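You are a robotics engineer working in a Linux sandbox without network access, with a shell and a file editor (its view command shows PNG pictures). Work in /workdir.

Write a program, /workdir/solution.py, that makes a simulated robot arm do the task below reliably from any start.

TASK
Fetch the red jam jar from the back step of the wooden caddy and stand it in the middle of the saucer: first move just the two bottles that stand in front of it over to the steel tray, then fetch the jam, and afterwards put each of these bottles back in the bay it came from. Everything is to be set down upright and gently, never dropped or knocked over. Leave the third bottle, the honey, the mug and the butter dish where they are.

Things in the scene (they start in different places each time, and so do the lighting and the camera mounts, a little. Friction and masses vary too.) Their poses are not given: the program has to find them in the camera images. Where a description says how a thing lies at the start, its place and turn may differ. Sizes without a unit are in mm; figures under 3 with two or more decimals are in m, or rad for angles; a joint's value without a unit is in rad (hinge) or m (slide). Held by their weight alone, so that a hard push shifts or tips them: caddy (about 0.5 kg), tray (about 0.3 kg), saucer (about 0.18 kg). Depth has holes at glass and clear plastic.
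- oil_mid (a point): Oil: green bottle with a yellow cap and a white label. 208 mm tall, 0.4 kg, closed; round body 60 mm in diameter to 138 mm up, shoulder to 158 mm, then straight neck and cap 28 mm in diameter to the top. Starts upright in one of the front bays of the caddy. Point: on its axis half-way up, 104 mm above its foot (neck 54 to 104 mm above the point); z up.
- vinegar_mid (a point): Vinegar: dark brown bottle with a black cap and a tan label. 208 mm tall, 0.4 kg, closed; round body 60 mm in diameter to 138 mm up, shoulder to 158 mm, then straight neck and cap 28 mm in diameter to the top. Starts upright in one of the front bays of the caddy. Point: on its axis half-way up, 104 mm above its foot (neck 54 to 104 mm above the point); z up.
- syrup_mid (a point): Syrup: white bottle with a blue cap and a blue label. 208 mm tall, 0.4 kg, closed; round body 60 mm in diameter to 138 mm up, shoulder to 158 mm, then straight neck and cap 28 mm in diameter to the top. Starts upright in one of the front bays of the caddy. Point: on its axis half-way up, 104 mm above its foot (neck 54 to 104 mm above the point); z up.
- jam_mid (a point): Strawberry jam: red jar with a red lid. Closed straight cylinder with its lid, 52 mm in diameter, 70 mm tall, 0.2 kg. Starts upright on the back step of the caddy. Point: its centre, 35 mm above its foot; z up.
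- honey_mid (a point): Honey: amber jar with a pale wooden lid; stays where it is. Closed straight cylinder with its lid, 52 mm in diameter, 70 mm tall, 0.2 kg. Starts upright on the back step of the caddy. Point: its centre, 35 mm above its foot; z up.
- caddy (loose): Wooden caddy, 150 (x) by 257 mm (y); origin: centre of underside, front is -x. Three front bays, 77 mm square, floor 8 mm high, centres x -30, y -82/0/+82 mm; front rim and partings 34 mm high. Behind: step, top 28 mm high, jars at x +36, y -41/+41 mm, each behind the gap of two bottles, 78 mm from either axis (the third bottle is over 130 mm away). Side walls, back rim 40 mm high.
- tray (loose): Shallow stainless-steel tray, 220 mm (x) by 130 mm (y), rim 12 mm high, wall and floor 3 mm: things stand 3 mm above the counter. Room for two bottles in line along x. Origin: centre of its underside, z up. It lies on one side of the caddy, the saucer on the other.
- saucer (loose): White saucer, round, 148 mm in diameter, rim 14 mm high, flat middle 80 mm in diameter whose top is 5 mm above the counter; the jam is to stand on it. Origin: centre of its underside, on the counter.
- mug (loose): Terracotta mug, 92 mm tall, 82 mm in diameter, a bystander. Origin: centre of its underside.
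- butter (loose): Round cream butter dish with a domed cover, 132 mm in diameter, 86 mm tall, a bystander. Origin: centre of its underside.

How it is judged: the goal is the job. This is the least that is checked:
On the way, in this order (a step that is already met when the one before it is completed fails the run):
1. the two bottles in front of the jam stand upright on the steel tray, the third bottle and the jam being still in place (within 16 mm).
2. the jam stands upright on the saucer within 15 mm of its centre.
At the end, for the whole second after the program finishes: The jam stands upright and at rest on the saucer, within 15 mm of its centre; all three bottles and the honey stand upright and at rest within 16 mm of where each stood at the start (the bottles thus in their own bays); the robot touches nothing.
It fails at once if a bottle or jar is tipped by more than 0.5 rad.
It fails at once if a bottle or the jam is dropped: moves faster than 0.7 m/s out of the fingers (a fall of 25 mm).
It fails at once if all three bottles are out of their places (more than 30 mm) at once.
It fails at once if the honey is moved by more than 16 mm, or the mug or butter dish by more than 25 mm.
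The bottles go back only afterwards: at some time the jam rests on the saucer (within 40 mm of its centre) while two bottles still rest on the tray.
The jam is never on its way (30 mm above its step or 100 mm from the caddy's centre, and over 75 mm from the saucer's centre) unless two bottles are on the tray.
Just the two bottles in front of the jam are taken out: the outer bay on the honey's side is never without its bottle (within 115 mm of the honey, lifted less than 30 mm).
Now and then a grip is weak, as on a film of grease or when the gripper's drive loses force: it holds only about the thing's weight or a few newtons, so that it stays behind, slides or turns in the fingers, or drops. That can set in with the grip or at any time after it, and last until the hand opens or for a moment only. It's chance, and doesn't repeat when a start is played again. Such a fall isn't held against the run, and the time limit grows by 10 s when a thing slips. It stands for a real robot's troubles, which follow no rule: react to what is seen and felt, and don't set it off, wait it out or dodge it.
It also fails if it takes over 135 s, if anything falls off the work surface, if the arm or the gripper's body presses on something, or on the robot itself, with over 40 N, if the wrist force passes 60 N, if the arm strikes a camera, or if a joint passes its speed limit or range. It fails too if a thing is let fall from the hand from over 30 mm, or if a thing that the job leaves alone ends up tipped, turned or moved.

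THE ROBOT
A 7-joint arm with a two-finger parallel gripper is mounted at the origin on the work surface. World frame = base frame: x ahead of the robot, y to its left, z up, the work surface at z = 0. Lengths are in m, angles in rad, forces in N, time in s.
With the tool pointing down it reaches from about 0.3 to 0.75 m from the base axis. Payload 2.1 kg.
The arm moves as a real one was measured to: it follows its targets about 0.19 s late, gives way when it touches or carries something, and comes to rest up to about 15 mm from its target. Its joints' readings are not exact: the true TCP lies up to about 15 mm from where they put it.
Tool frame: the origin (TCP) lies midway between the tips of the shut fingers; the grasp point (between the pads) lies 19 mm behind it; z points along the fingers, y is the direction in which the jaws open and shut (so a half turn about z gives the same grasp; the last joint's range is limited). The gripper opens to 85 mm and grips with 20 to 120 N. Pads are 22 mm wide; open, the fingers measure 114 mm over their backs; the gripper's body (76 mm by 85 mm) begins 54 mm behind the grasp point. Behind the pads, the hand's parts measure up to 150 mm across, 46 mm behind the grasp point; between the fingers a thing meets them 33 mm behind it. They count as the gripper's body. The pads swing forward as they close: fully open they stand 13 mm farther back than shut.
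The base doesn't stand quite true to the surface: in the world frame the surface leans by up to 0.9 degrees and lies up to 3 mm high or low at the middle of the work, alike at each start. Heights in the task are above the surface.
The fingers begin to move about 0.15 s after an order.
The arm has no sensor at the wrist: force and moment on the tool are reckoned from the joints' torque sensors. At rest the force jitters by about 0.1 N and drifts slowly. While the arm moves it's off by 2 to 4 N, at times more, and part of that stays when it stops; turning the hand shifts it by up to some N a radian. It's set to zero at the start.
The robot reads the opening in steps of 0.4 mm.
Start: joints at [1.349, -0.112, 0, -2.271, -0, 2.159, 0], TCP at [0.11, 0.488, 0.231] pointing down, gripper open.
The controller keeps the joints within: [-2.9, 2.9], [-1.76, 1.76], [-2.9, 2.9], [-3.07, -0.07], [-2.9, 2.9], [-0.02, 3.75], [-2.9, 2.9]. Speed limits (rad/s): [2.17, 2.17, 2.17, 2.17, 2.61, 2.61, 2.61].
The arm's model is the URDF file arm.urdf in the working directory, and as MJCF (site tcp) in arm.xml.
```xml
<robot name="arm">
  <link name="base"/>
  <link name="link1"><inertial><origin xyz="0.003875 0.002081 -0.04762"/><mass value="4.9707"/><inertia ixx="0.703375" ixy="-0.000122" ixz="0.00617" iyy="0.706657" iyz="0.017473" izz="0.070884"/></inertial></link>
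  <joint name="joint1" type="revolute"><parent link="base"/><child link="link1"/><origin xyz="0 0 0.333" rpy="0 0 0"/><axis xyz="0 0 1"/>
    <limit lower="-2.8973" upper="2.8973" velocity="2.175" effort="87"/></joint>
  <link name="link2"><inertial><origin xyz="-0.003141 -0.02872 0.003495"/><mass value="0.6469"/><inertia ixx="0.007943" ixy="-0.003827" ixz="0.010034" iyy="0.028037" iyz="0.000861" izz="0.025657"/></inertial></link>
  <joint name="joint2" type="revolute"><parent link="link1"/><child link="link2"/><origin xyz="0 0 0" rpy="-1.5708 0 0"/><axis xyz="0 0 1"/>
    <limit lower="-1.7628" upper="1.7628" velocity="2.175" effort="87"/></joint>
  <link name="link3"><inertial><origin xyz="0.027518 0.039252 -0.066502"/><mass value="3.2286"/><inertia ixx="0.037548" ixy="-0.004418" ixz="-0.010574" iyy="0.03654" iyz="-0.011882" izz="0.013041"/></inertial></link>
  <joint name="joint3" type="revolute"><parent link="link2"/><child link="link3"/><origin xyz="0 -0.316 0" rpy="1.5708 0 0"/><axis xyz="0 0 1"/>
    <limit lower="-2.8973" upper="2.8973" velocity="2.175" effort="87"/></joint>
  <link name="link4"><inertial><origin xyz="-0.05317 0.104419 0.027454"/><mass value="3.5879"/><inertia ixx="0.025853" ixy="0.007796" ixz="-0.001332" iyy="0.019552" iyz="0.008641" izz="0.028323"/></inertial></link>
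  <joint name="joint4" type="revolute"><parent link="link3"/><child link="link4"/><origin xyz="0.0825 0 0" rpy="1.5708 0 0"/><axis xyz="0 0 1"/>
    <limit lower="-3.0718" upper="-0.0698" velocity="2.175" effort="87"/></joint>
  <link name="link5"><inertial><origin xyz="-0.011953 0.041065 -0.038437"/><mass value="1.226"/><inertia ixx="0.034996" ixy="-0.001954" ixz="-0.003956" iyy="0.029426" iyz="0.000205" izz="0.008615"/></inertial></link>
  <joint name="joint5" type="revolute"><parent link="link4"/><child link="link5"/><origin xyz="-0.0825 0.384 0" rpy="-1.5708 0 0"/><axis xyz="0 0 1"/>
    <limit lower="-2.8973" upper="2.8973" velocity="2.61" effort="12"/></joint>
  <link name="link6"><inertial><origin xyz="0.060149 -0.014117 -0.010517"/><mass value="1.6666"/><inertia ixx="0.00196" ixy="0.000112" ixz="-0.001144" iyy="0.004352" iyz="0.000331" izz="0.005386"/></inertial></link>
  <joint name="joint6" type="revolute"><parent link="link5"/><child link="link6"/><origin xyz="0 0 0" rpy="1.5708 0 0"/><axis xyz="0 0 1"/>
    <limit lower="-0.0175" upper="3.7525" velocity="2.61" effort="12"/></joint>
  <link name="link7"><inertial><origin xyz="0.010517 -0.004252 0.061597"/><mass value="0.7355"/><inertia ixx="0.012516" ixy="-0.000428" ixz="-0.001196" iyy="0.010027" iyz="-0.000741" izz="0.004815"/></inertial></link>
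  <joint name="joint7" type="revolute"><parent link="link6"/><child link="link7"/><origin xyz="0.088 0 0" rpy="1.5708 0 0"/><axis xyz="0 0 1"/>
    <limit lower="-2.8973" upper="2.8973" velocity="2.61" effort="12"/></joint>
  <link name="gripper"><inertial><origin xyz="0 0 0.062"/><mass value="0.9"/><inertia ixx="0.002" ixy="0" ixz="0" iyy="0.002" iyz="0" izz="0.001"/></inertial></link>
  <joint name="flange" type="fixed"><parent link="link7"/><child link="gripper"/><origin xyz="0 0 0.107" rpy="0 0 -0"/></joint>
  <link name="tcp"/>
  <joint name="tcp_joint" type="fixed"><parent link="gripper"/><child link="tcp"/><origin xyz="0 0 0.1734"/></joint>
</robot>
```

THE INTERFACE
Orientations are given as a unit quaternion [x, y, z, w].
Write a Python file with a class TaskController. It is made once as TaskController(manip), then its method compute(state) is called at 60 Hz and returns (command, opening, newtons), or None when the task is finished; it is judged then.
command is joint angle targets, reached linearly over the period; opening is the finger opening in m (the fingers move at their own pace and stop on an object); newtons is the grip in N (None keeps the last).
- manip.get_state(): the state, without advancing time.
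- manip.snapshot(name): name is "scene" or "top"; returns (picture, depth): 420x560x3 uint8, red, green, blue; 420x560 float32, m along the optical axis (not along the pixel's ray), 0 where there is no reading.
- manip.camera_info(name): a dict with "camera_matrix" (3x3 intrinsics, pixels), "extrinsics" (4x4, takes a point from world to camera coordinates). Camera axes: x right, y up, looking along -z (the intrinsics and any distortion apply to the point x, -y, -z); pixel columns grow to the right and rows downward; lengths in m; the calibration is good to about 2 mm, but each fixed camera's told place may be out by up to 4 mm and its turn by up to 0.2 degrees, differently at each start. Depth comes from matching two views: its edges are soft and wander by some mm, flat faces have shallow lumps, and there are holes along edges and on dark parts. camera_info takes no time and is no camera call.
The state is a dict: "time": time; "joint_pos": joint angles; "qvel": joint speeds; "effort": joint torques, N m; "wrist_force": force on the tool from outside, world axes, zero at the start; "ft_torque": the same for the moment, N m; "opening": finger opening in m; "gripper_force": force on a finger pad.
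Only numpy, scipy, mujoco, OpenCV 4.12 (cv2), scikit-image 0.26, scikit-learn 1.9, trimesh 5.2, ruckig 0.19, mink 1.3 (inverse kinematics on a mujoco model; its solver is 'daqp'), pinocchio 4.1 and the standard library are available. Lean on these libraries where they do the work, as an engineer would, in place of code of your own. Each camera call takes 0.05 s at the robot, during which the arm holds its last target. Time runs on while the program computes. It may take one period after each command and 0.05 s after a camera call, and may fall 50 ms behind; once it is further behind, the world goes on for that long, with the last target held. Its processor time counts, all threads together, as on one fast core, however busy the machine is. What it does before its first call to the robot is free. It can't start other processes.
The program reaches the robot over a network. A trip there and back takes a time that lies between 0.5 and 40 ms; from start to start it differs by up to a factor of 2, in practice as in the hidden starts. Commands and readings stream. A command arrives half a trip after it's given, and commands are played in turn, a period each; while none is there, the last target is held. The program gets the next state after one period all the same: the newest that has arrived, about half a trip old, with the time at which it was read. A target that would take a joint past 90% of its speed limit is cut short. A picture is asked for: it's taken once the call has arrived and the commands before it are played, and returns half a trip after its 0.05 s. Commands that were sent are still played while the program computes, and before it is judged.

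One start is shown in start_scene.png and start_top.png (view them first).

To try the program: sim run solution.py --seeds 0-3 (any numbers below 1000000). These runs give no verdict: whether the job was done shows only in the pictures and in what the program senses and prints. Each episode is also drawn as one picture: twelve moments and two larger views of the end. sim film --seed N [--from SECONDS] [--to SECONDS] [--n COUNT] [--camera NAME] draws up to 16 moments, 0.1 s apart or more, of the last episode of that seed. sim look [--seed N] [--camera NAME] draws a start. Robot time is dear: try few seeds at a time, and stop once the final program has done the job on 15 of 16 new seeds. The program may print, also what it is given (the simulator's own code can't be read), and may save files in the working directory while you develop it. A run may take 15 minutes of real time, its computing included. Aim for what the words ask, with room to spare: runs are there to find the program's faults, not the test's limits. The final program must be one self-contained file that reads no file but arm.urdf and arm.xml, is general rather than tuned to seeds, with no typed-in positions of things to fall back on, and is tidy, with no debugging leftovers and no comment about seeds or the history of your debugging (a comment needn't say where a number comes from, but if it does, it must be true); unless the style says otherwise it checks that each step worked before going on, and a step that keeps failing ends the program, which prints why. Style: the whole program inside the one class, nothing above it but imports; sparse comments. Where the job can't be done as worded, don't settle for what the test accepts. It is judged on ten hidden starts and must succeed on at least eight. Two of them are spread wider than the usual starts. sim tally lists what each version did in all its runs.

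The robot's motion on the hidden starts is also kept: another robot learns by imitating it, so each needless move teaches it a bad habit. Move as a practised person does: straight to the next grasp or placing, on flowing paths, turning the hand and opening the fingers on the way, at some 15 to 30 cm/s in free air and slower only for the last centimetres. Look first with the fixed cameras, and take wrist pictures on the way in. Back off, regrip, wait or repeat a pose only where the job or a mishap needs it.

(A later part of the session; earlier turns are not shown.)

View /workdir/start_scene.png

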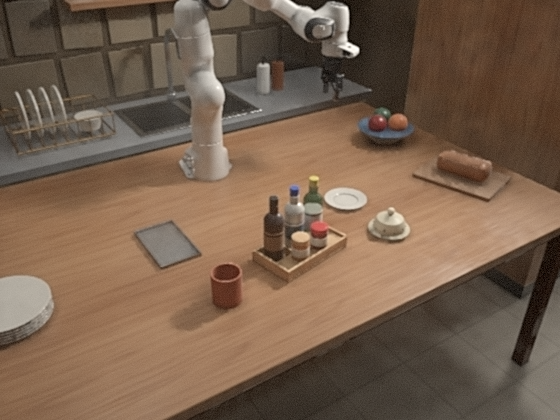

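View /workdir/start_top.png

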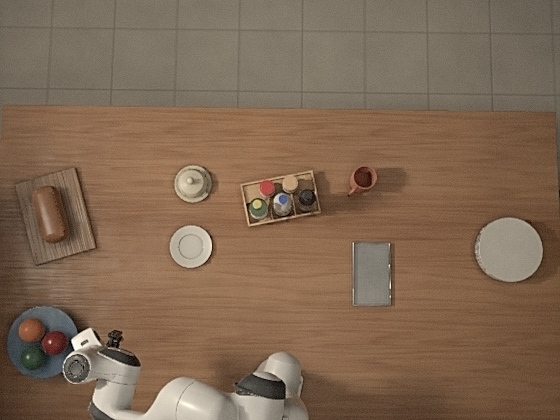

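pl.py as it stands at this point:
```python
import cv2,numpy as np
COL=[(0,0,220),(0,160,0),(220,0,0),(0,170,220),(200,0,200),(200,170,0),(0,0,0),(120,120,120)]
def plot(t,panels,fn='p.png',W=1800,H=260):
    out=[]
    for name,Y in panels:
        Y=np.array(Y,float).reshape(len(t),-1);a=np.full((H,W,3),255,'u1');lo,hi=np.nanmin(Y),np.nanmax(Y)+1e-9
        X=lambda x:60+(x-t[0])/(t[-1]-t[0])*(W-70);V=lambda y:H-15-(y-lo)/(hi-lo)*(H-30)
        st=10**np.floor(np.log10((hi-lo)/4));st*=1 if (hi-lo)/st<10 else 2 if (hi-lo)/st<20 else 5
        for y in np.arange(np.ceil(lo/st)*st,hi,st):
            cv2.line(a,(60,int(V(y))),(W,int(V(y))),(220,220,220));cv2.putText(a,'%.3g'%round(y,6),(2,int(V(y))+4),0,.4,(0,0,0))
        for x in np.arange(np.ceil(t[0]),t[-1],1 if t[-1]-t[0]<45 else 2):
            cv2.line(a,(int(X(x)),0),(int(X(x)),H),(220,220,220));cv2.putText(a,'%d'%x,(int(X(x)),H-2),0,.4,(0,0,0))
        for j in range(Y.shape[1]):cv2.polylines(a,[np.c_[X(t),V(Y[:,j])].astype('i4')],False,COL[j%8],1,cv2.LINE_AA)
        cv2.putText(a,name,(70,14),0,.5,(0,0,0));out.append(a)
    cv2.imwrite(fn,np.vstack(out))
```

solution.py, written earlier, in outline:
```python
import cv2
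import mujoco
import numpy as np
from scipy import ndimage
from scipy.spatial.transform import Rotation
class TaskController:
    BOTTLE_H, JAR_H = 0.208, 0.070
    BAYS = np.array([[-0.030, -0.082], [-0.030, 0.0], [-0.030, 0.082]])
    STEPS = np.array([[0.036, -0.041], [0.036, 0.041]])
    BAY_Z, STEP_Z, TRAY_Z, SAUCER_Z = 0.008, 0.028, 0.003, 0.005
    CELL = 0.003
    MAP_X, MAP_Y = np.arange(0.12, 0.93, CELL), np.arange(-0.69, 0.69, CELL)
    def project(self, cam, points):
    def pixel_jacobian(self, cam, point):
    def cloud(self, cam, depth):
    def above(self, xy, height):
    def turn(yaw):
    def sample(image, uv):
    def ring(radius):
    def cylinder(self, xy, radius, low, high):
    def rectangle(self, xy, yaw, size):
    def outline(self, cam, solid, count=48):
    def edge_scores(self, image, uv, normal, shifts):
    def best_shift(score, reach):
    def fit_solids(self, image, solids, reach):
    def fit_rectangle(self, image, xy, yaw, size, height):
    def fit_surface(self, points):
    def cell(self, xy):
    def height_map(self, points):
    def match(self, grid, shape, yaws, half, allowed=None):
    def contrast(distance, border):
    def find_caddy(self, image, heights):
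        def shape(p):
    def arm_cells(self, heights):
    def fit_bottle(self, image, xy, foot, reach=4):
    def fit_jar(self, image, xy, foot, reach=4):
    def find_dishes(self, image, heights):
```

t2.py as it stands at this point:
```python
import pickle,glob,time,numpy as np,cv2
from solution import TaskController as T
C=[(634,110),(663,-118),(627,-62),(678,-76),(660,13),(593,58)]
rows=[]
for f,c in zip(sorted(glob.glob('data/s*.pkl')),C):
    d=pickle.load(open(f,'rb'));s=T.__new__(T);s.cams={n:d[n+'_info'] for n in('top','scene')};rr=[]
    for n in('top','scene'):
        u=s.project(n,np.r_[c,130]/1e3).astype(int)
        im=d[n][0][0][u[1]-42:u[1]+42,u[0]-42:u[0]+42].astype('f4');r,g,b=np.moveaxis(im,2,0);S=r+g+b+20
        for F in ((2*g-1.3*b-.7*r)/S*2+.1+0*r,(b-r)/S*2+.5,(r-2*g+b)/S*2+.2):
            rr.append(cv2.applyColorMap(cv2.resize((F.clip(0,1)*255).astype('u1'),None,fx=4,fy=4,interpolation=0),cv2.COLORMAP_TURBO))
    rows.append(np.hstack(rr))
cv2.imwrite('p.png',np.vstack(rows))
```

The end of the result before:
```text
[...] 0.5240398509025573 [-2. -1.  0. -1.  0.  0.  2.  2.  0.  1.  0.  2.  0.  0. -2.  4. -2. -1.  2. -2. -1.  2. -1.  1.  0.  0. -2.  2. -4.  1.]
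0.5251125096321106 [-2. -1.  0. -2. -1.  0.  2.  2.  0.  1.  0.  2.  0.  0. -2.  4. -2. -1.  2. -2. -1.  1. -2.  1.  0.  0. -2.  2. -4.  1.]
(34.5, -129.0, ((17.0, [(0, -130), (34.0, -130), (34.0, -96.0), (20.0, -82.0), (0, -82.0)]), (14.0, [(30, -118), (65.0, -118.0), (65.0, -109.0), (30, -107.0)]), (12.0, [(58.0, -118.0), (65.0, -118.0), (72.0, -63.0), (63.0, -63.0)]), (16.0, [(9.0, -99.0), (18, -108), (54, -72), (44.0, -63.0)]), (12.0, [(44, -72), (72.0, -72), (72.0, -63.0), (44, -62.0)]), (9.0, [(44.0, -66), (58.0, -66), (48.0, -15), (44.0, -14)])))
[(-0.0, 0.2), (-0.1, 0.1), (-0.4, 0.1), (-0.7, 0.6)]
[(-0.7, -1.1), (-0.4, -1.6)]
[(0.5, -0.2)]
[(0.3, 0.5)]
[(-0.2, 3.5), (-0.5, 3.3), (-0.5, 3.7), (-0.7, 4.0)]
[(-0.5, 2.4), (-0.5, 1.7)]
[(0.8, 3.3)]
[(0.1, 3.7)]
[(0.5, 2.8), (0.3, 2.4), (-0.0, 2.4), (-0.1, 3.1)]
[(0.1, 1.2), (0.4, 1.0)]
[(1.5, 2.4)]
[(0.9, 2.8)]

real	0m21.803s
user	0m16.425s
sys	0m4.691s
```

```bash
cd /workdir; cp solution.py proto.py; cat > solution.py <<'E'
from collections import deque
from types import SimpleNamespace

import cv2
import mujoco
import numpy as np
from scipy import ndimage
from scipy.spatial.transform import Rotation


class TaskController:
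    """Moves two bottles to the tray, the jam to the saucer, and the bottles back.

    All places are in the top camera's version of the world. The arm is tied to that
    frame by sighting the wrist cap from above and the open hand from the side.
    """

    class Failure(Exception):
        pass

    DT = 1 / 60
    ATTEMPTS = 4

    BOTTLE = dict(radius=0.030, height=0.208, width=0.028, weight=3.9, hold=0.167, carry=0.060, berth=0.030)
    JAR = dict(radius=0.026, height=0.070, width=0.052, weight=2.0, hold=0.031, carry=0.075, berth=0.070)
    CADDY_SIZE, TRAY_SIZE, SAUCER_RADIUS = np.array([0.150, 0.257]), np.array([0.220, 0.130]), 0.074
    BAYS = np.array([[-0.030, -0.082], [-0.030, 0.0], [-0.030, 0.082]])
    STEPS = np.array([[0.036, -0.041], [0.036, 0.041]])
    BAY_Z, STEP_Z, TRAY_Z, SAUCER_Z = 0.008, 0.028, 0.003, 0.005

    CELL = 0.005
    MAP_X, MAP_Y = np.arange(0.10, 0.95, CELL), np.arange(-0.70, 0.70, CELL)

    # The dark round cap on the wrist: distance behind the TCP, radius.
    WRIST_CAP = (0.354, 0.0325)
    # The open hand as mirrored prisms in the tool frame, mm: half width in x, (y, z) corners.
    HAND = (
        (17, ((0, -130), (34, -130), (34, -96), (20, -82), (0, -82))),
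        (14, ((30, -118), (65, -118), (65, -109), (30, -107))),
        (12, ((58, -118), (65, -118), (72, -63), (63, -63))),
        (16, ((9, -99), (18, -108), (54, -72), (44, -63))),
        (12, ((44, -72), (72, -72), (72, -63), (44, -62))),
        (9, ((44, -66), (58, -66), (48, -15), (44, -14))),
    )

    # The arm's drives, modelled as joint springs plus a spring at the flange, with dry friction.
    JOINT_K = np.array([33.8, 25.3, 42.2, 21.1, 29.5, 21.1, 8.4])
    JOINT_D = np.array([4.6, 6.5, 5.2, 4.9, 3.1, 1.8, 1.13])
    FLANGE_K, FLANGE_D = np.repeat([398.0, 12.5], 3), np.repeat([40.6, 1.7], 3)
    FRICTION = np.array([0.70, 0.89, 0.42, 0.71, 0.50, 0.65, 0.30])
    TORQUE_BIAS = np.array([0.15, -0.32, -0.08, -0.29, 0.0, -0.19, 0.05])
    DEAD_TIME = 0.093

    FREE_SPEED, CARRY_SPEED, TOUCH_SPEED, ACCELERATION = 0.30, 0.25, 0.03, 0.7
    OPEN, GRIP_FORCE = 0.085, 60.0

    def __init__(self, manip):
        cv2.setNumThreads(1)
        self.model = mujoco.MjModel.from_xml_path("arm.xml")
        self.model.opt.gravity[:] = 0
        self.data = mujoco.MjData(self.model)
        self.manip = manip
        self.cams = {name: manip.camera_info(name) for name in ("top", "scene")}
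        self.state = manip.get_state()

        # Seven joint offsets and a shift of the frame: the estimate, and the part of it in use.
        self.errors, self.applied = np.zeros(10), np.zeros(10)
        self.covariance = np.diag(np.r_[np.full(7, 0.005), 0.006, 0.006, 0.008] ** 2)
        self.scene_shift = np.zeros(2)
        self.calibrated = False

        self.q, self.qvel, self.integral = self.state["joint_pos"].copy(), np.zeros(7), np.zeros(7)
        self.target, rotation, _ = self.kinematics(self.q)
        self.yaw = np.arctan2(rotation[1, 0], rotation[0, 0])
        self.axis = -rotation[:, 2]
        self.history = deque([(self.state["time"], self.q.copy())], maxlen=30)
        self.extra, self.lag = np.zeros(7), np.zeros(3)
        self.forces = deque([0.0], maxlen=5)
        self.opening, self.load, self.touching = self.OPEN, 0.0, False
        self.job = self.run()

    def compute(self, state):
        self.state = state
        self.forces.append(state["wrist_force"][2])
        try:
            next(self.job)
        except StopIteration:
            return None
        except self.Failure as reason:
            print(f"Stopped: {reason}")
            return None
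        return self.servo(), self.opening, self.GRIP_FORCE

    # ---- The job ----

    def run(self):
        steps = self.survey()
        index, setbacks = 0, [0] * len(steps)
        while index < len(steps):
            thing, goal = steps[index]
            yield from self.reach(thing)
            if index and not self.stands_at(*steps[index - 1]):
                index -= 1
                trouble = f"the {steps[index][0].name} is not where it was put"
            else:
                trouble = yield from self.transfer(thing, goal)
                if not trouble and index == len(steps) - 1:
                    trouble = yield from self.withdraw(thing, goal)
            if not trouble:
                index += 1
                continue
            print(f"{self.state['time']:.1f} s: {trouble}")
            setbacks[index] += 1
            if setbacks[index] >= self.ATTEMPTS:
                raise self.Failure(f"step {index + 1} keeps failing: {trouble}")
            if not steps[index][0].known:
                yield from self.search(steps[index][0])
        print("Done: the jam is on the saucer and the bottles are back in their bays.")

    def reach(self, thing):
        grasp, yaw = self.above(thing.xy, thing.foot + thing.hold), self.hand_yaw(thing.xy)
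        clear = self.above(thing.xy, thing.foot + thing.height + 0.022)
        if not self.calibrated:
            yield from self.follow(self.free_path(clear + 0.008 * self.up, yaw))
            yield from self.settle()
            self.sight_hand()
        yield from self.follow(self.free_path(clear, yaw, grasp))
        yield from self.settle()
        self.look()

    def transfer(self, thing, goal):
        """Grips, carries and sets down the thing between the fingers; returns what went wrong, if anything."""
        if not (yield from self.grip(thing)):
            yield from self.let_go(thing, known=False)
            return f"no firm grip on the {thing.name}"
        origin = SimpleNamespace(xy=thing.xy, foot=thing.foot)
        outcome = yield from self.carry(thing, goal)
        if outcome == "slid":
            outcome = yield from self.lower(thing, origin)
            yield from self.let_go(thing, known=outcome == "down")
            return f"the {thing.name} slid in the fingers"
        yield from self.let_go(thing, known=outcome == "down")
        return None if outcome == "down" else f"the {thing.name} was not set down ({outcome})"

    def grip(self, thing):
        self.opening, self.touching = 0.0, True
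        openings = deque(maxlen=6)
        for _ in range(90):
            yield
            openings.append(self.state["opening"])
            if openings[-1] < thing.width + 0.008 and np.ptp(openings) < 0.0005:
                break
        tcp, rotation = self.hand_pose()
        across = (self.above(thing.xy, thing.foot + thing.hold) - tcp) @ rotation[:, 0]
        thing.offset = across * rotation[:, 0]
        thing.hang = self.height_of(tcp) - thing.foot
        return abs(self.state["opening"] - thing.width) < 0.005 and self.state["gripper_force"] > 12

    def holding(self, thing):
        return self.state["opening"] > thing.width - 0.006

    def carry(self, thing, goal):
        looks = self.appearance(thing)
        path = self.carry_path(thing, goal)
        self.touching, self.load = False, thing.weight
        checked = False
        for index in self.glide(path):
            yield
            if not self.holding(thing):
                yield from self.brake(path, index)
                return "lost"
            if not checked and index >= path.lifted:
                checked = True
                if self.displacement(thing, looks, self.held_foot(thing))[1] > 0.010:
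                    return "slid"
            if index >= path.descent:
                return (yield from self.touch_down(thing, goal, path, index))

    def lower(self, thing, goal):
        end = self.release_point(thing, goal)
        path = self.timed(np.linspace(self.target, end - 0.015 * self.up, 40), 0.04, self.yaw)
        return (yield from self.touch_down(thing, goal, path, 0))

    def touch_down(self, thing, goal, path, start):
        free = deque([np.mean(self.forces)] * 20, maxlen=30)
        for index in self.glide(path, start + 1):
            yield
            if not self.holding(thing):
                yield from self.brake(path, index)
                return "lost"
            free.append(self.forces[-1])
            push = np.mean(self.forces) - np.median(free)
            if self.lag[2] > 0.0025 and push > 0.5 * thing.weight + 1.0 or push > thing.weight + 5:
                break
        else:
            return "no contact"
        self.target = self.target + self.up * ((self.hand_pose(self.applied)[0] - self.target) @ self.up)
        self.touching, self.load = True, 0.0
        foot = self.held_foot(thing)
        thing.xy, thing.foot = self.ground_of(foot), goal.foot
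        return "down" if self.height_of(foot) - goal.foot < 0.012 else "early contact"

    def let_go(self, thing, known):
        self.opening, self.load, thing.known = self.OPEN, 0.0, known
        yield
        if known:
            self.look()
        for _ in range(90):
            if self.state["opening"] > min(thing.width + 0.025, self.OPEN - 0.005):
                self.touching = False
                return
            yield
        raise self.Failure("the fingers do not open")

    def withdraw(self, thing, goal):
        looks = self.appearance(thing)
        yield from self.follow(self.free_path(self.above(thing.xy, thing.foot + thing.height + 0.05), self.yaw))
        yield from self.settle()
        if abs(self.displacement(thing, looks, self.above(goal.xy, goal.foot))).max() < 0.012:
            return None
        yield from self.search(thing)
        return None if self.stands_at(thing, goal) else f"the {thing.name} is not back in its bay"

    def search(self, thing):
        """Swings the arm out of the top camera's way and finds a thing that got away."""
        side = 1 if thing.xy[1] < 0 else -1
        aside = 0.45 * self.turn(np.arctan2(thing.xy[1], thing.xy[0]) + 0.65 * side)[:, 0]
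        yield from self.follow(self.free_path(self.above(aside, 0.26), self.hand_yaw(aside)))
        yield from self.settle()
        self.look()
        if not self.relocate(thing):
            raise self.Failure(f"the {thing.name} is not standing anywhere near where it was lost")

    # ---- Paths ----

    def hand_yaw(self, xy):
        """Jaws front to back at the caddy; elsewhere the hand simply swings round with the arm."""
        swing = np.arctan2(xy[1], xy[0]) - np.arctan2(self.caddy[1], self.caddy[0])
        return self.caddy_yaw + np.pi / 2 + swing - np.clip(swing, -0.15, 0.15)

    def release_point(self, thing, goal):
        offset = np.r_[self.turn(self.hand_yaw(goal.xy) - self.hand_yaw(thing.xy)) @ thing.offset[:2], 0]
        return self.above(goal.xy, goal.foot + thing.hang) - offset

    def free_path(self, over, yaw, end=None):
        """Straight in plan, no higher than the things on the way need, then down to `end`."""
        start, stop = self.ground_of(self.target), self.ground_of(over)
        length = np.linalg.norm(stop - start)
        s = np.linspace(0, length, 60)
        line = np.linspace(start, stop, 60)
        need = np.linspace(self.height_of(self.target), self.height_of(over), 60)
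        for centre, radius, top in self.obstacles():
            near = np.linalg.norm(line - centre, axis=1) < radius + 0.085
            need[near] = np.maximum(need[near], top + 0.022)
        corners = [(0, need[0])]
        i = 0
        while length > 0.02 and i < 59:
            i += 1 + np.argmax((need[i + 1:] - need[i]) / (s[i + 1:] - s[i]) + 1e-6 * s[i + 1:])
            corners.append((s[i], need[i]))
        last = self.height_of(over if end is None else end)
        if length > 0.02:
            profile = self.rounded([(0, self.height_of(self.target)), *corners, (length, last)])
        else:
            profile = np.linspace((0, self.height_of(self.target)), (length, last), 40)
        points = self.above(np.stack([np.interp(profile[:, 0], s, c) for c in line.T], 1), profile[:, 1])
        to_go = np.linalg.norm(points - points[-1], axis=1)
        return self.timed(points, np.minimum(self.FREE_SPEED, 0.05 + 2.0 * to_go), yaw)

    def carry_path(self, thing, goal):
        start, end = self.target, self.release_point(thing, goal)
        route, level = self.route(thing, self.ground_of(start), self.ground_of(end))
        s = np.r_[0, np.cumsum(np.linalg.norm(np.diff(route, axis=0), axis=1))]
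        level, first, last = level + thing.hang, self.height_of(start), self.height_of(end)
        profile = self.rounded([(0, first), (0, level), (s[-1], level), (s[-1], last - 0.018)])
        points = self.above(np.stack([np.interp(profile[:, 0], s, c) for c in route.T], 1), profile[:, 1])
        rising, falling = profile[:, 0] < 1e-6, profile[:, 0] > s[-1] - 1e-6
        speed = np.full(len(points), self.CARRY_SPEED)
        speed[rising] = 0.08
        speed[falling] = np.clip(self.TOUCH_SPEED + 2.0 * (profile[falling, 1] - last - 0.008), self.TOUCH_SPEED, 0.08)
        path = self.timed(points, speed, self.hand_yaw(goal.xy))
        heights = self.height_of(path.points)
        path.lifted = np.argmax(heights > level - 0.016)
        path.descent = len(heights) - np.argmax(heights[::-1] > level - 0.016)
        return path

    def obstacles(self, without=None):
        standing = [(t.xy, t.radius, t.foot + t.height) for t in self.things if t is not without]
        return standing + self.bystanders

    def route(self, thing, start, end):
        """The shortest cubic curve that keeps a good gap to everything, and the height to carry at."""
        discs = [o for o in self.obstacles(thing) if o[2] > thing.carry - 0.02]
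        centres = np.array([o[0] for o in discs] + [np.zeros(2)])
        reach = np.array([o[1] + (thing.berth if o[2] > 0.15 else thing.radius) for o in discs] + [0.26])
        span = np.linalg.norm(end - start)
        handles = np.vstack([self.ring(span * k, 12) for k in (0.2, 0.4, 0.7)])
        u = np.linspace(0, 1, 24)
        a, b = (h.reshape(-1, 2) for h in np.broadcast_arrays(start + handles[:, None], end + handles[None]))
        controls = np.stack(np.broadcast_arrays(start, a, b, end), 1).astype(np.float32)

        def basis(u):
            return np.stack([(1 - u) ** 3, 3 * u * (1 - u) ** 2, 3 * u**2 * (1 - u), u**3], 1)

        curves = (basis(u) @ controls) @ [1, 1j]
        gaps = np.min([abs(curves - c @ [1, 1j]) - r for c, r in zip(centres, reach)], axis=0)
        moves = np.diff(curves, axis=1)
        crowding = 1 + 6 * (np.clip(0.05 - (gaps[:, 1:] + gaps[:, :-1]) / 2, 0, None) / 0.03) ** 3
        bending = (np.angle(moves[:, 1:] * moves[:, :-1].conj()) ** 2).sum(1)
        best = np.argmin((abs(moves) * crowding).sum(1) + 0.2 * bending)
        if gaps[best].min() < min(0.010, gaps[best, 0] - 0.003, gaps[best, -1] - 0.003):
            return np.linspace(start, end, 100), max(o[2] for o in discs) + 0.04
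        return basis(np.linspace(0, 1, 100)) @ controls[best], thing.carry

    @staticmethod
    def rounded(corners):
        """A dense (distance, height) profile; vertical legs are rounded over 22 mm at most."""
        corners = np.array(corners, float)
        corners = corners[np.r_[True, np.linalg.norm(np.diff(corners, axis=0), axis=1) > 1e-4]]
        u = np.linspace(0, 1, 30)[1:, None]
        parts = [corners[:1]]
        for before, corner, after in zip(corners, corners[1:], corners[2:]):
            a, b = (
                corner + leg * min(0.5, (0.022 if abs(leg[0]) < 1e-6 else 0.07) / np.linalg.norm(leg))
                for leg in (before - corner, after - corner)
            )
            parts += [parts[-1][-1] * (1 - u) + a * u, a * (1 - u) ** 2 + 2 * corner * u * (1 - u) + b * u**2]
        return np.vstack(parts + [parts[-1][-1] * (1 - u) + corners[-1] * u])

    def timed(self, points, speed, yaw):
        """One pose per period along the points, within the speed and acceleration limits."""
        arc = np.r_[0, np.cumsum(np.linalg.norm(np.diff(points, axis=0), axis=1) + 1e-9)]
        s, ds = np.linspace(0, arc[-1], max(20, int(arc[-1] / 0.002)), retstep=True)
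        p = np.stack([np.interp(s, arc, c) for c in points.T], 1)
        bend = np.linalg.norm(ndimage.gaussian_filter1d(np.diff(p, 2, axis=0), 2, axis=0), axis=1) / ds**2
        limit = np.interp(s, arc, np.broadcast_to(speed, arc.shape)) ** 2
        limit = np.r_[0, np.minimum(limit[1:-1], self.ACCELERATION / (bend + 1e-6)), 0]
        gain = 2 * self.ACCELERATION * s
        limit = np.minimum.accumulate(limit - gain) + gain
        v = np.sqrt((np.minimum.accumulate((limit + gain)[::-1])[::-1] - gain).clip(0))
        t = np.r_[0, np.cumsum(2 * ds / (v[1:] + v[:-1] + 1e-9))]
        along = ndimage.gaussian_filter1d(np.interp(np.arange(-4, t[-1] / self.DT + 5) * self.DT, t, s), 2, mode="nearest")
        points = np.stack([np.interp(along, s, c) for c in p.T], 1)
        level = np.cumsum(np.linalg.norm(np.diff(self.ground_of(points), axis=0, prepend=self.ground_of(points[:1])), axis=1))
        u = level / level[-1] if level[-1] > 0.02 else along / along[-1]
        share = u * u * (3 - 2 * u)
        return SimpleNamespace(points=points, share=share, yaws=self.yaw + (yaw - self.yaw) * share)

    def glide(self, path, start=0):
        """Steps the target along a path, phasing in the newest calibration on the way."""
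        if start == 0:
            path.errors, path.axis = self.applied, self.axis
        for index in range(start, len(path.points)):
            share = path.share[index]
            self.target, self.yaw = path.points[index], path.yaws[index]
            self.applied = path.errors + (self.errors - path.errors) * share
            self.axis = path.axis + (self.up - path.axis) * share
            yield index

    def follow(self, path):
        for _ in self.glide(path):
            if np.linalg.norm(self.lag) > 0.03:
                raise self.Failure("the arm is blocked")
            yield

    def brake(self, path, index):
        ticks = np.arange(len(path.points))
        for at in index + np.cumsum(np.linspace(1, 0, 18)):
            self.target = np.array([np.interp(at, ticks, c) for c in path.points.T])
            self.yaw = np.interp(at, ticks, path.yaws)
            yield

    def settle(self):
        for tick in range(30):
            if tick >= 4 and np.linalg.norm(self.lag) < 0.002 and abs(self.state["qvel"]).max() < 0.03:
                return
            yield

    # ---- The arm ----

    def kinematics(self, q):
        self.data.qpos[:] = q
        mujoco.mj_kinematics(self.model, self.data)
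        mujoco.mj_comPos(self.model, self.data)
        jacobian = np.zeros((6, 7))
        mujoco.mj_jacSite(self.model, self.data, jacobian[:3], jacobian[3:], 0)
        return self.data.site_xpos[0].copy(), self.data.site_xmat[0].reshape(3, 3).copy(), jacobian

    def hand_pose(self, errors=None):
        errors = self.errors if errors is None else errors
        position, rotation, _ = self.kinematics(self.state["joint_pos"] + errors[:7])
        return position + errors[7:], rotation

    def held_foot(self, thing):
        return self.hand_pose()[0] + thing.offset - thing.hang * self.up

    def solve_joints(self):
        lean = Rotation.from_rotvec(np.cross([0, 0, 1], self.axis))
        wanted = (lean * Rotation.from_euler("xz", [np.pi, self.yaw])).as_matrix()
        q, moving = self.q.copy(), [0, 1, 3, 4, 5, 6]
        for _ in range(2):
            position, rotation, jacobian = self.kinematics(q + self.applied[:7])
            error = np.r_[self.target - self.applied[7:] - position, Rotation.from_matrix(wanted @ rotation.T).as_rotvec()]
            j = jacobian[:, moving]
            q[moving] += j.T @ np.linalg.solve(j @ j.T + 1e-4 * np.eye(6), error)
        return np.clip(q, self.model.jnt_range[:, 0] + 0.08, self.model.jnt_range[:, 1] - 0.08)

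    def servo(self):
        """Joint targets that make the soft arm track: its model fed forward, plus feedback."""
        q = self.solve_joints()
        qvel = (q - self.q) / self.DT
        if self.touching:
            qvel = self.qvel = np.zeros(7)
        qacc = np.clip((qvel - self.qvel) / self.DT, -6, 6)
        self.q, self.qvel = q, qvel
        self.history.append((self.state["time"], q))
        times, past = (np.array(column) for column in zip(*self.history))
        error = [np.interp(times[-1] - self.DEAD_TIME, times, c) for c in past.T] - self.state["joint_pos"]

        _, rotation, jacobian = self.kinematics(q)
        self.lag = -jacobian[:3] @ error
        flange = jacobian.copy()
        flange[:3] += np.cross(jacobian[3:], -0.1734 * rotation[:, 2], axis=0)
        stiffness = np.diag(self.JOINT_K) + flange.T * self.FLANGE_K @ flange
        damping = np.diag(self.JOINT_D) + flange.T * self.FLANGE_D @ flange
        torque = np.zeros(7)
        self.data.qvel[:], self.data.qacc[:] = qvel, qacc
        mujoco.mj_comVel(self.model, self.data)
        mujoco.mj_rne(self.model, self.data, 1, torque)
        torque += damping @ qvel + self.TORQUE_BIAS + self.load * jacobian[2]
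        if self.touching:
            self.integral *= 0.9
        else:
            torque += self.FRICTION * np.tanh((qvel + 2.0 * error) / 0.025)
            self.integral = np.clip(self.integral + 2.0 * error * self.DT, -0.03, 0.03)
        extra = np.linalg.solve(stiffness, torque) + self.integral + (0 if self.touching else 0.5 * error)
        self.extra += 0.6 * (extra - self.extra)
        return q + self.extra

    # ---- Geometry ----

    @staticmethod
    def turn(yaw):
        return np.array([[np.cos(yaw), -np.sin(yaw)], [np.sin(yaw), np.cos(yaw)]])

    @staticmethod
    def ring(radius, count=32):
        a = np.linspace(0, 2 * np.pi, count, endpoint=False)
        return radius * np.c_[np.cos(a), np.sin(a)]

    def above(self, xy, height):
        ground = np.concatenate([xy, (xy @ self.plane[:2] + self.plane[2])[..., None]], -1)
        return ground + np.multiply.outer(height, self.up)

    def height_of(self, point):
        return point[..., 2] - point[..., :2] @ self.plane[:2] - self.plane[2]

    def ground_of(self, point):
        return point[..., :2] - np.multiply.outer(self.height_of(point), self.up[:2])

    def cylinder(self, xy, radius, low, high):
        return np.vstack([self.above(xy + self.ring(radius), h) for h in (low, high)])

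    def rectangle(self, xy, yaw, size):
        return xy + np.array([[1, 1], [1, -1], [-1, -1], [-1, 1]]) * size / 2 @ self.turn(yaw).T

    def project(self, cam, points):
        k, t = self.cams[cam]["camera_matrix"], self.cams[cam]["extrinsics"]
        c = points @ t[:3, :3].T + t[:3, 3]
        uv = k[:2, 2] + np.diag(k)[:2] * c[..., :2] * [-1, 1] / c[..., 2:]
        return uv + self.scene_shift if cam == "scene" else uv

    def pixel_jacobian(self, cam, point):
        return (self.project(cam, point + 1e-4 * np.eye(3)) - self.project(cam, point)).T / 1e-4

    def cloud(self, depth, window=np.s_[:, :]):
        k, t = self.cams["top"]["camera_matrix"], self.cams["top"]["extrinsics"]
        chosen = np.zeros(depth.shape, bool)
        chosen[window] = depth[window] > 0
        v, u = np.nonzero(chosen)
        d = depth[v, u]
        c = np.stack([(u - k[0, 2]) / k[0, 0] * d, (k[1, 2] - v) / k[1, 1] * d, -d], 1)
        return (c - t[:3, 3]) @ t[:3, :3]

    # ---- Fitting outlines to pictures ----

    @staticmethod
    def sample(image, uv):
        uv = uv.astype(np.float32)
        return cv2.remap(image, uv[..., 0], uv[..., 1], cv2.INTER_CUBIC, borderMode=cv2.BORDER_REPLICATE)

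    @staticmethod
    def cue(picture, name):
        """A channel in which the named thing is brighter than its surroundings."""
        weights = {"jam": (1, -2, 1), "bright": (0.299, 0.587, 0.114)}
        channel = cv2.transform(picture.astype(np.float32), np.float32([weights.get(name, weights["bright"])]))
        return -channel if name in ("syrup", "vinegar", "dark") else channel

    def outline(self, cam, solid, count=48):
        """Evenly spaced pixels and outward normals round the picture of a convex solid."""
        hull = cv2.convexHull(self.project(cam, solid).astype(np.float32))[:, 0].astype(float)
        hull = np.vstack([hull, hull[:1]])
        s = np.r_[0, np.cumsum(np.linalg.norm(np.diff(hull, axis=0), axis=1))]
        uv = np.stack([np.interp((np.arange(count) + 0.5) * s[-1] / count, s, c) for c in hull.T], 1)
        normal = (np.roll(uv, -1, 0) - np.roll(uv, 1, 0))[:, ::-1] * [1, -1]
        return uv, normal / np.linalg.norm(normal, axis=1, keepdims=True)

    def covered(self, cam, solids, uv):
        mask = np.zeros((3 * 420, 3 * 560), np.uint8)
        for solid in solids:
            cv2.fillConvexPoly(mask, cv2.convexHull(np.round(3 * self.project(cam, solid)).astype(np.int32)), 1)
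        u, v = np.round(3 * uv).astype(int).T
        return mask[v.clip(0, mask.shape[0] - 1), u.clip(0, mask.shape[1] - 1)] > 0

    @staticmethod
    def best_shift(score, reach):
        best = np.zeros(2)
        for span, step in ((reach, 0.5), (0.4, 0.1)):
            axis = np.arange(-span, span + 1e-6, step)
            shifts = best + np.stack(np.meshgrid(axis, axis), -1).reshape(-1, 2)
            scores = score(shifts[:, None])
            best = shifts[scores.argmax()]
        return best, scores.max()

    def fit_edges(self, channel, uv, normal, reach):
        def score(shifts):
            step = self.sample(channel, uv + shifts - normal) - self.sample(channel, uv + shifts + normal)
            return np.tanh(step / 80).mean(1)

        return self.best_shift(score, reach)

    def level_shift(self, point, pixels):
        return np.linalg.solve(self.pixel_jacobian("top", point)[:, :2], pixels)

    def crown(self, thing, cam):
        """The part of a thing whose outline shows best."""
        top = thing.foot + thing.height
        depth = {"oil": 0.008, "jam": 0.010}.get(thing.name, 0.023) if cam == "top" else 0.023
        solid = self.cylinder(thing.xy, thing.width / 2, top - depth, top)
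        if thing.name == "vinegar" and cam == "top":
            solid = np.vstack([solid, self.cylinder(thing.xy, thing.radius, top - 0.093, top - 0.070)])
        return solid

    def refine(self, thing, reach=3):
        solid = self.crown(thing, "top")
        shift, _ = self.fit_edges(self.cue(self.picture, thing.name), *self.outline("top", solid), reach)
        return thing.xy + self.level_shift(solid.mean(0), shift)

    # ---- Finding things ----

    def survey(self):
        self.picture, self.depth = self.manip.snapshot("top")
        side_view, _ = self.manip.snapshot("scene")
        points = self.cloud(self.depth)
        self.fit_surface(points)
        heights = self.height_map(points)
        self.find_caddy(heights)
        self.find_contents()
        self.find_dishes(heights)
        self.find_bystanders(heights)
        self.align_scene_camera(side_view)
        self.sight_wrist()

        jam = next(t for t in self.things if t.name == "jam")
        bottles = sorted((t for t in self.things if t.height > jam.height), key=lambda t: np.linalg.norm(t.xy - jam.xy))
        # The bottle nearer the tray goes first, to the tray's far end, so that neither is in the other's way.
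        first, second = sorted(bottles[:2], key=lambda t: np.linalg.norm(t.xy - self.tray))
        spots = [self.tray + self.turn(self.tray_yaw) @ [x, 0] for x in (0.052, -0.052)]
        far, near = (SimpleNamespace(xy=xy, foot=self.TRAY_Z, tolerance=0.020) for xy in spots)
        saucer = SimpleNamespace(xy=self.saucer, foot=self.SAUCER_Z, tolerance=0.009)
        bays = [SimpleNamespace(xy=t.xy, foot=t.foot, tolerance=0.012) for t in (first, second)]
        return [(first, far), (second, near), (jam, saucer), (second, bays[1]), (first, bays[0])]

    def fit_surface(self, points):
        p = points[::7]
        p = p[(abs(p[:, 0] - 0.5) < 0.3) & (abs(p[:, 1]) < 0.6) & (abs(p[:, 2]) < 0.04)]
        a, keep = np.c_[p[:, :2], np.ones(len(p))], np.ones(len(p), bool)
        for band in (0.015, 0.010, 0.008, 0.008):
            self.plane = np.linalg.lstsq(a[keep], p[keep, 2], rcond=None)[0]
            keep = abs(a @ self.plane - p[:, 2]) < band
        self.up = np.r_[-self.plane[:2], 1] / np.linalg.norm(np.r_[self.plane[:2], 1])

    def map_points(self):
        return np.stack(np.meshgrid(self.MAP_X, self.MAP_Y, indexing="ij"), -1)

    def height_map(self, points):
        i, j = np.round((self.ground_of(points) - [self.MAP_X[0], self.MAP_Y[0]]) / self.CELL).astype(int).T
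        grid = np.full((len(self.MAP_X), len(self.MAP_Y)), -1, np.float32)
        inside = (i >= 0) & (i < grid.shape[0]) & (j >= 0) & (j < grid.shape[1])
        np.maximum.at(grid, (i[inside], j[inside]), self.height_of(points[inside]).astype(np.float32))
        return cv2.medianBlur(cv2.morphologyEx(grid, cv2.MORPH_CLOSE, np.ones((3, 3))), 3)

    @staticmethod
    def arm_cells(heights):
        labels, _ = ndimage.label(heights > 0.04)
        return ndimage.binary_dilation(np.isin(labels, np.unique(labels[heights > 0.28])), iterations=4)

    def match(self, grid, distance, yaws, allowed):
        """Contrast, place and turn of the shape (a signed distance) that stands out most from its border."""
        axis = np.arange(-34, 35) * self.CELL
        local = np.stack(np.meshgrid(axis, axis, indexing="ij"), -1)
        fits = []
        for yaw in yaws:
            d = distance(local @ self.turn(yaw))
            inside, border = d < 0, (d >= 0) & (d < 0.018)
            score = cv2.filter2D(grid, -1, np.float32(inside / inside.sum() - border / border.sum()))
            i, j = np.unravel_index(np.where(allowed, score, -np.inf).argmax(), score.shape)
            fits.append((score[i, j], np.array([self.MAP_X[i], self.MAP_Y[j]]), yaw))
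        return max(fits, key=lambda fit: fit[0])

    def find_caddy(self, heights):
        tall = (heights > 0.16) & (heights < 0.25) & ~self.arm_cells(heights)
        row = cv2.blur(tall.astype(np.float32), (45, 45))
        contrast, xy, yaw = self.match(
            heights.clip(0, 0.035), lambda p: (abs(p) - self.CADDY_SIZE / 2).max(-1),
            np.arange(-1.0, 1.01, 0.08), row > 0.5 * row.max())
        if contrast < 0.012:
            raise self.Failure("the caddy is not to be seen")
        bright, fits = self.cue(self.picture, "bright"), []
        for a in yaw + np.arange(-0.08, 0.081, 0.02):
            rim = self.above(self.rectangle(xy, a, self.CADDY_SIZE - 0.005), np.array([0.040, 0.040, 0.034, 0.034]))
            uv, normal = self.outline("top", rim, 64)

            def ridge(shifts):
                inner, middle, outer = (self.sample(bright, uv + shifts + k * normal) for k in (-1.6, 0, 1.6))
                return (middle - np.maximum(inner, outer)).mean(1)

            shift, score = self.best_shift(ridge, 4)
            fits.append((score, xy + self.level_shift(rim.mean(0), shift), a))
        _, self.caddy, self.caddy_yaw = max(fits, key=lambda fit: fit[0])

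    def colour_at(self, xy, height):
        return self.sample(self.picture, self.project("top", self.above(xy + self.ring(0.007), height))[None])[0].mean(0)

    def find_contents(self):
        turn = self.turn(self.caddy_yaw)
        caps = np.array([self.colour_at(self.caddy + turn @ b, self.BAY_Z + self.BOTTLE["height"]) for b in self.BAYS])
        lids = np.array([self.colour_at(self.caddy + turn @ s, self.STEP_Z + self.JAR["height"]) for s in self.STEPS])
        oil, syrup, jam = (caps @ [1, 1, -1]).argmax(), (caps @ [-1, 0, 1]).argmax(), (lids @ [1, -2, 1]).argmax()
        if oil == syrup or lids[jam] @ [1, -2, 1] < 30:
            raise self.Failure("the bottles and jars in the caddy cannot be told apart")
        layout = dict(oil=self.BAYS[oil], syrup=self.BAYS[syrup], jam=self.STEPS[jam],
                      vinegar=self.BAYS[3 - oil - syrup], honey=self.STEPS[1 - jam])
        self.things = []
        for name, local in layout.items():
            kind, foot = (self.JAR, self.STEP_Z) if name in ("jam", "honey") else (self.BOTTLE, self.BAY_Z)
            self.things.append(SimpleNamespace(name=name, xy=self.caddy + turn @ local, foot=foot, known=True, **kind))
        # The black cap and the wooden lid show poorly, so they follow the three crisp ones.
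        shifts = [self.refine(t) - t.xy for t in self.things[:3]]
        common = np.sum(shifts, axis=0) / 4
        self.caddy = self.caddy + common
        for thing, shift in zip(self.things, shifts + [common, common]):
            thing.xy = thing.xy + shift

    def find_dishes(self, heights):
        ground = self.map_points()
        rgb = self.sample(self.picture.astype(np.float32), self.project("top", self.above(ground, 0.008)))
        grey = (rgb[..., 2] - rgb[..., 0]) / (rgb.sum(2) + 1)
        flat = cv2.blur((abs(heights) > 0.03).astype(np.float32), (15, 15)) < 0.15
        white = grey + 0.3 * np.log(rgb.sum(2).clip(30))
        contrast, xy, _ = self.match(white, lambda p: np.linalg.norm(p, axis=-1) - self.SAUCER_RADIUS, [0], flat)
        if contrast < 0.1:
            raise self.Failure("the saucer is not to be seen")
        rim = self.cylinder(xy, self.SAUCER_RADIUS, 0.011, 0.014)
        shift, _ = self.fit_edges(self.cue(self.picture, "bright"), *self.outline("top", rim), 4)
        self.saucer = xy + self.level_shift(rim.mean(0), shift)
        beyond = (ground - self.caddy) @ (self.saucer - self.caddy) < np.sum((self.saucer - self.caddy) ** 2) / 2
        contrast, self.tray, self.tray_yaw = self.match(
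            grey, lambda p: (abs(p) - self.TRAY_SIZE / 2).max(-1), np.arange(-1.0, 1.01, 0.08), flat & beyond)
        if contrast < 0.04:
            raise self.Failure("the tray is not to be seen")

    def find_bystanders(self, heights):
        ground = self.map_points()
        in_caddy = (abs((ground - self.caddy) @ self.turn(self.caddy_yaw)) < self.CADDY_SIZE / 2 + 0.012).all(-1)
        labels, count = ndimage.label((heights > 0.035) & ~in_caddy & ~self.arm_cells(heights))
        self.bystanders = []
        for cells in (labels == n for n in range(1, count + 1)):
            if cells.sum() >= 12:
                centre, radius = cv2.minEnclosingCircle(ground[cells].astype(np.float32))
                self.bystanders.append((np.array(centre), radius + 0.005, heights[cells].max() + 0.01))

    def align_scene_camera(self, picture):
        marks = [(t.name, self.crown(t, "scene")) for t in self.things[:3]]
        marks.append(("bright", self.cylinder(self.saucer, self.SAUCER_RADIUS, 0.011, 0.014)))
        shifts = [self.fit_edges(self.cue(picture, name), *self.outline("scene", solid), 6)[0] for name, solid in marks]
        self.scene_shift = np.median(shifts, axis=0)

    def support(self, xy):
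        x, y = (xy - self.caddy) @ self.turn(self.caddy_yaw)
        if (abs(np.array([x, y])) < self.CADDY_SIZE / 2).all():
            return self.BAY_Z if x < 0.008 else self.STEP_Z
        if (abs((xy - self.tray) @ self.turn(self.tray_yaw)) < self.TRAY_SIZE / 2).all():
            return self.TRAY_Z
        return self.SAUCER_Z if np.linalg.norm(xy - self.saucer) < self.SAUCER_RADIUS else 0.0

    def heights_round(self, point, pixels):
        u, v = np.round(self.project("top", point)).astype(int)
        return self.height_of(self.cloud(self.depth, np.s_[v - pixels:v + pixels + 1, u - pixels:u + pixels + 1]))

    def stands_at(self, thing, goal):
        """Checks the last top picture; where the arm hides the thing, the felt touch-down has to do."""
        top = thing.foot + thing.height
        crown = self.above(thing.xy, top)
        if (self.heights_round(crown, 12) > 0.27).sum() < 5:
            heights = self.heights_round(crown, 3)
            thing.known = len(heights) > 5 and abs(np.percentile(heights, 80) - top) < 0.02
            if thing.known:
                seen = self.refine(thing, 4)
                if thing.name != "vinegar" or np.linalg.norm(seen - thing.xy) > 0.007:
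                    thing.xy = seen
        return thing.known and np.linalg.norm(thing.xy - goal.xy) < goal.tolerance

    def relocate(self, thing):
        ground, heights = self.map_points(), self.height_map(self.cloud(self.depth))
        free = (np.linalg.norm(ground - thing.xy, axis=-1) < 0.2) & ~self.arm_cells(heights)
        for centre, radius, _ in self.obstacles(thing):
            free &= np.linalg.norm(ground - centre, axis=-1) > radius + 0.012
        smooth = np.where(free, cv2.blur(heights.clip(0), (3, 3)), 0)
        peak = np.unravel_index(smooth.argmax(), smooth.shape)
        crown = free & (heights > smooth[peak] - 0.015) & (np.linalg.norm(ground - ground[peak], axis=-1) < thing.width)
        if not crown.any():
            return False
        thing.xy = ground[crown].mean(0)
        thing.foot = self.support(thing.xy)
        if smooth[peak] < thing.foot + 0.85 * thing.height:
            return False
        thing.xy, thing.known = self.refine(thing, 4), True
        return True

    # ---- Watching the hand and what it holds ----

    def look(self):
        self.picture, self.depth = self.manip.snapshot("top")
        self.sight_wrist()

    def correct(self, cam, point, shift, noise):
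        """Kalman update of the arm's errors from a point on the hand seen `shift` pixels off."""
        tcp, _, jacobian = self.kinematics(self.state["joint_pos"] + self.errors[:7])
        moved = jacobian[:3] + np.cross(jacobian[3:], point - tcp - self.errors[7:], axis=0)
        h = self.pixel_jacobian(cam, point) @ np.c_[moved, np.eye(3)]
        spread = h @ self.covariance @ h.T + np.diag(np.square(noise))
        if shift @ np.linalg.solve(spread, shift) < 25:
            gain = self.covariance @ h.T @ np.linalg.inv(spread)
            self.errors = self.errors + gain @ shift
            self.covariance = self.covariance - gain @ h @ self.covariance

    def sight_wrist(self):
        tcp, rotation = self.hand_pose()
        centre = tcp - self.WRIST_CAP[0] * rotation[:, 2]
        rim = centre + self.ring(self.WRIST_CAP[1]) @ rotation[:, :2].T
        shift, score = self.fit_edges(self.cue(self.picture, "dark"), *self.outline("top", rim), 8)
        if score > 0.35:
            self.correct("top", centre, shift, (0.4, 0.4))

    def hand_solids(self):
        tcp, rotation = self.hand_pose()
        parts = [[(x, y, z) for x, y in self.ring(34.5) for z in (-170, -129)]]
        parts += [[(x, side * y, z) for y, z in corners for x in (-half, half)]
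                  for half, corners in self.HAND for side in (-1, 1)]
        return [tcp + 1e-3 * np.array(part) @ rotation.T for part in parts]

    def sight_hand(self):
        self.look()
        picture, _ = self.manip.snapshot("scene")
        (tcp, rotation), solids = self.hand_pose(), self.hand_solids()
        uv, normal = (np.vstack(part) for part in zip(*(self.outline("scene", s, 30) for s in solids)))
        # Upward edges carry highlights, and the hand's top is hidden by the wrist.
        keep = (normal[:, 1] > -0.3) & (uv[:, 1] > self.project("scene", tcp - 0.15 * rotation[:, 2])[1])
        keep &= ~self.covered("scene", solids, uv + 1.2 * normal)
        shift, score = self.fit_edges(self.cue(picture, "dark"), uv[keep], normal[keep], 7)
        if score > 0.2:
            self.correct("scene", tcp - 0.07 * rotation[:, 2], shift, (0.5, 0.7))
        self.calibrated = True

    def skin(self, thing, foot):
        """Pixels of a grid on the thing's near side, and which of them nothing hides."""
        eye = np.linalg.inv(self.cams["scene"]["extrinsics"])[:3, 3]
        facing = np.arctan2(*(eye - foot)[1::-1])
        heights = np.arange(0.05, 0.16, 0.003) if thing.height > 0.1 else np.arange(0.003, 0.07, 0.002)
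        angle, height = (g.ravel() for g in np.meshgrid(facing + np.arcsin(np.linspace(-0.85, 0.85, 11)), heights))
        radius = np.interp(height, [0.138, 0.158], [thing.radius, thing.width / 2])
        uv = self.project("scene", foot + np.c_[radius * np.cos(angle), radius * np.sin(angle), height])
        hiding = [self.cylinder(c, r + 0.004, 0, top) for c, r, top in self.obstacles(thing)
                  if np.linalg.norm(c - eye[:2]) < np.linalg.norm(foot[:2] - eye[:2])]
        tcp, rotation = self.hand_pose()
        near = np.sign(rotation[:, 1] @ (eye - tcp))
        finger = [(x, near * (self.state["opening"] / 2 + y), z) for x in (-0.014, 0.014) for y in (0, 0.02) for z in (-0.07, 0)]
        return uv, ~self.covered("scene", hiding + [tcp + np.array(finger) @ rotation.T], uv)

    def appearance(self, thing):
        picture, _ = self.manip.snapshot("scene")
        uv, visible = self.skin(thing, self.held_foot(thing))
        return self.sample(picture.astype(np.float32), uv[None])[0], visible

    def displacement(self, thing, looks, foot):
        """How far to the side of `foot` and below it the thing is seen from the side."""
        picture, _ = self.manip.snapshot("scene")
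        self.state = self.manip.get_state()
        uv, visible = self.skin(thing, foot)
        visible &= looks[1]
        if visible.sum() < 30:
            return np.zeros(2)
        jacobian = self.pixel_jacobian("scene", foot)
        moves = np.stack(np.meshgrid(np.arange(-0.012, 0.013, 0.002), np.arange(-0.012, 0.045, 0.002)), -1).reshape(-1, 2)
        shifts = moves @ np.array([[np.linalg.norm(jacobian[0]), 0], -jacobian[:, 2]])
        seen = self.sample(picture.astype(np.float32), uv[visible] + shifts[:, None])
        return moves[abs(seen - looks[0][visible]).sum(2).clip(0, 120).mean(1).argmin()]
E
cat > off.py <<'E'
import pickle,glob,sys,time,numpy as np,mujoco,cv2
from collections import deque
from solution import TaskController as T
from pl import plot
np.set_printoptions(precision=1,suppress=True,linewidth=170)
class Fake:
    def __init__(s,d,fr=1.):
        s.d=d;s.M=M=mujoco.MjModel.from_xml_path('arm.xml');M.opt.gravity[:]=0;M.opt.timestep=1/600;M.dof_frictionloss[:]=T.FRICTION*fr
        M.dof_solimp[:,:2]=.99,.999;M.dof_solref[:,0]=.004;M.opt.noslip_iterations=3
        s.D=mujoco.MjData(M);s.D.qpos[:]=d['state']['joint_pos'];s.cmd=s.D.qpos.copy();s.buf=deque([s.cmd]*50,maxlen=50);s.op=.085;s.load=0;s.floor=-1;s.F=0;mujoco.mj_forward(M,s.D)
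    def camera_info(s,n):return s.d[n+'_info']
    def snapshot(s,n):
        for _ in range(4):s.step(s.cmd)
        return s.d[n][0]
    def get_state(s):return dict(time=s.D.time,joint_pos=s.D.qpos.copy(),qvel=s.D.qvel.copy(),wrist_force=np.array([0,0,s.F-s.load+np.random.randn()*.4]),opening=s.op,gripper_force=60)
    def step(s,c):
        M,D=s.M,s.D
        for k in range(10):
            s.buf.append(s.cmd+(c-s.cmd)*(k+1)/10);J=np.zeros((6,7));mujoco.mj_jacSite(M,D,J[:3],J[3:],0);Jz=J[2].copy()
            J[:3]+=np.cross(J[3:],-.1734*D.site_xmat[0].reshape(3,3)[:,2],axis=0);e=s.buf[-47]-D.qpos
            s.F=max(0,(s.floor-D.site_xpos[0,2])*2e4-50*Jz@D.qvel) if D.site_xpos[0,2]<s.floor else 0
            D.qfrc_applied[:]=T.JOINT_K*e-T.JOINT_D*D.qvel+J.T@(T.FLANGE_K*(J@e)-T.FLANGE_D*(J@D.qvel))-T.TORQUE_BIAS+Jz*(s.F-s.load)
            mujoco.mj_step(M,D)
        s.cmd=c
class C(T):
    def stands_at(s,*a):return True
    def displacement(s,*a):T.displacement(s,*a);return np.zeros(2)
    def sight_hand(s):T.sight_hand(s)
    def correct(s,*a):pass
    def carry(s,t,g):
        s.manip.load=t.weight*1.15;s.manip.floor=-1;s.cur=t
        r=yield from T.carry(s,t,g);s.manip.load=0;s.manip.floor=-1;return r
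    def touch_down(s,t,g,p,i):
        s.manip.floor=s.release_point(t,g)[2];r=yield from T.touch_down(s,t,g,p,i);print(r,t.name,(t.xy-g.xy)*1e3,'t %.1f'%s.state['time'])
        for _ in range(10):yield
        return r
    def grip(s,t):s.w=t.width;return (yield from T.grip(s,t))
def sim(f,fr=1.):
    m=Fake(pickle.load(open(f,'rb')),fr);c=C(m);L=[];slow=[]
    while True:
        st=m.get_state();t0=time.process_time();r=c.compute(st);dt=time.process_time()-t0
        if dt>.016:slow.append(round(dt,3))
        if r is None:break
        m.op+=np.clip(max(r[1],getattr(c,'w',0))-m.op,-.002,.002);m.step(r[0])
        p,R=c.hand_pose();L.append((st['time'],p,c.lag*1e3,np.cross(-R[:,2],c.up)[:2],m.F,np.linalg.norm(c.kinematics(st['joint_pos'])[2][:3]@st['qvel']),c.extra.copy(),c.load))
    print('slow',slow,'T',m.D.time);return c,[np.array(x) for x in zip(*L)]
if __name__=='__main__':
    tiles=[]
    for k,f in enumerate(sorted(glob.glob('data/s*.pkl'))):
        c,L=sim(f,[1,1.3,.7][k%3])
        if k==int(sys.argv[1]):plot(L[0],[('z',L[1][:,2]),('lag',L[2]),('tilt',L[3]),('F',L[4]),('v',L[5]),('extra',L[6])])
        a=cv2.resize(c.picture[...,::-1],None,fx=2,fy=2);g=L[1].copy();g[:,2]=.1
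        for u,l in zip(c.project('top',g)[::2],L[7][::2]):cv2.circle(a,tuple((u*2).astype(int)),1,(0,255,0) if l else (255,0,0),-1)
        for ce,r,t in c.bystanders:cv2.polylines(a,[(2*c.project('top',c.above(ce+c.ring(r),.05))).astype('i4')],True,(0,0,255))
        tiles.append(a[250:750,150:950])
    cv2.imwrite('p2.png',np.vstack([np.hstack(tiles[i:i+2]) for i in(0,2,4)]))
E
OMP_NUM_THREADS=1 OPENBLAS_NUM_THREADS=1 python3 off.py 1
```

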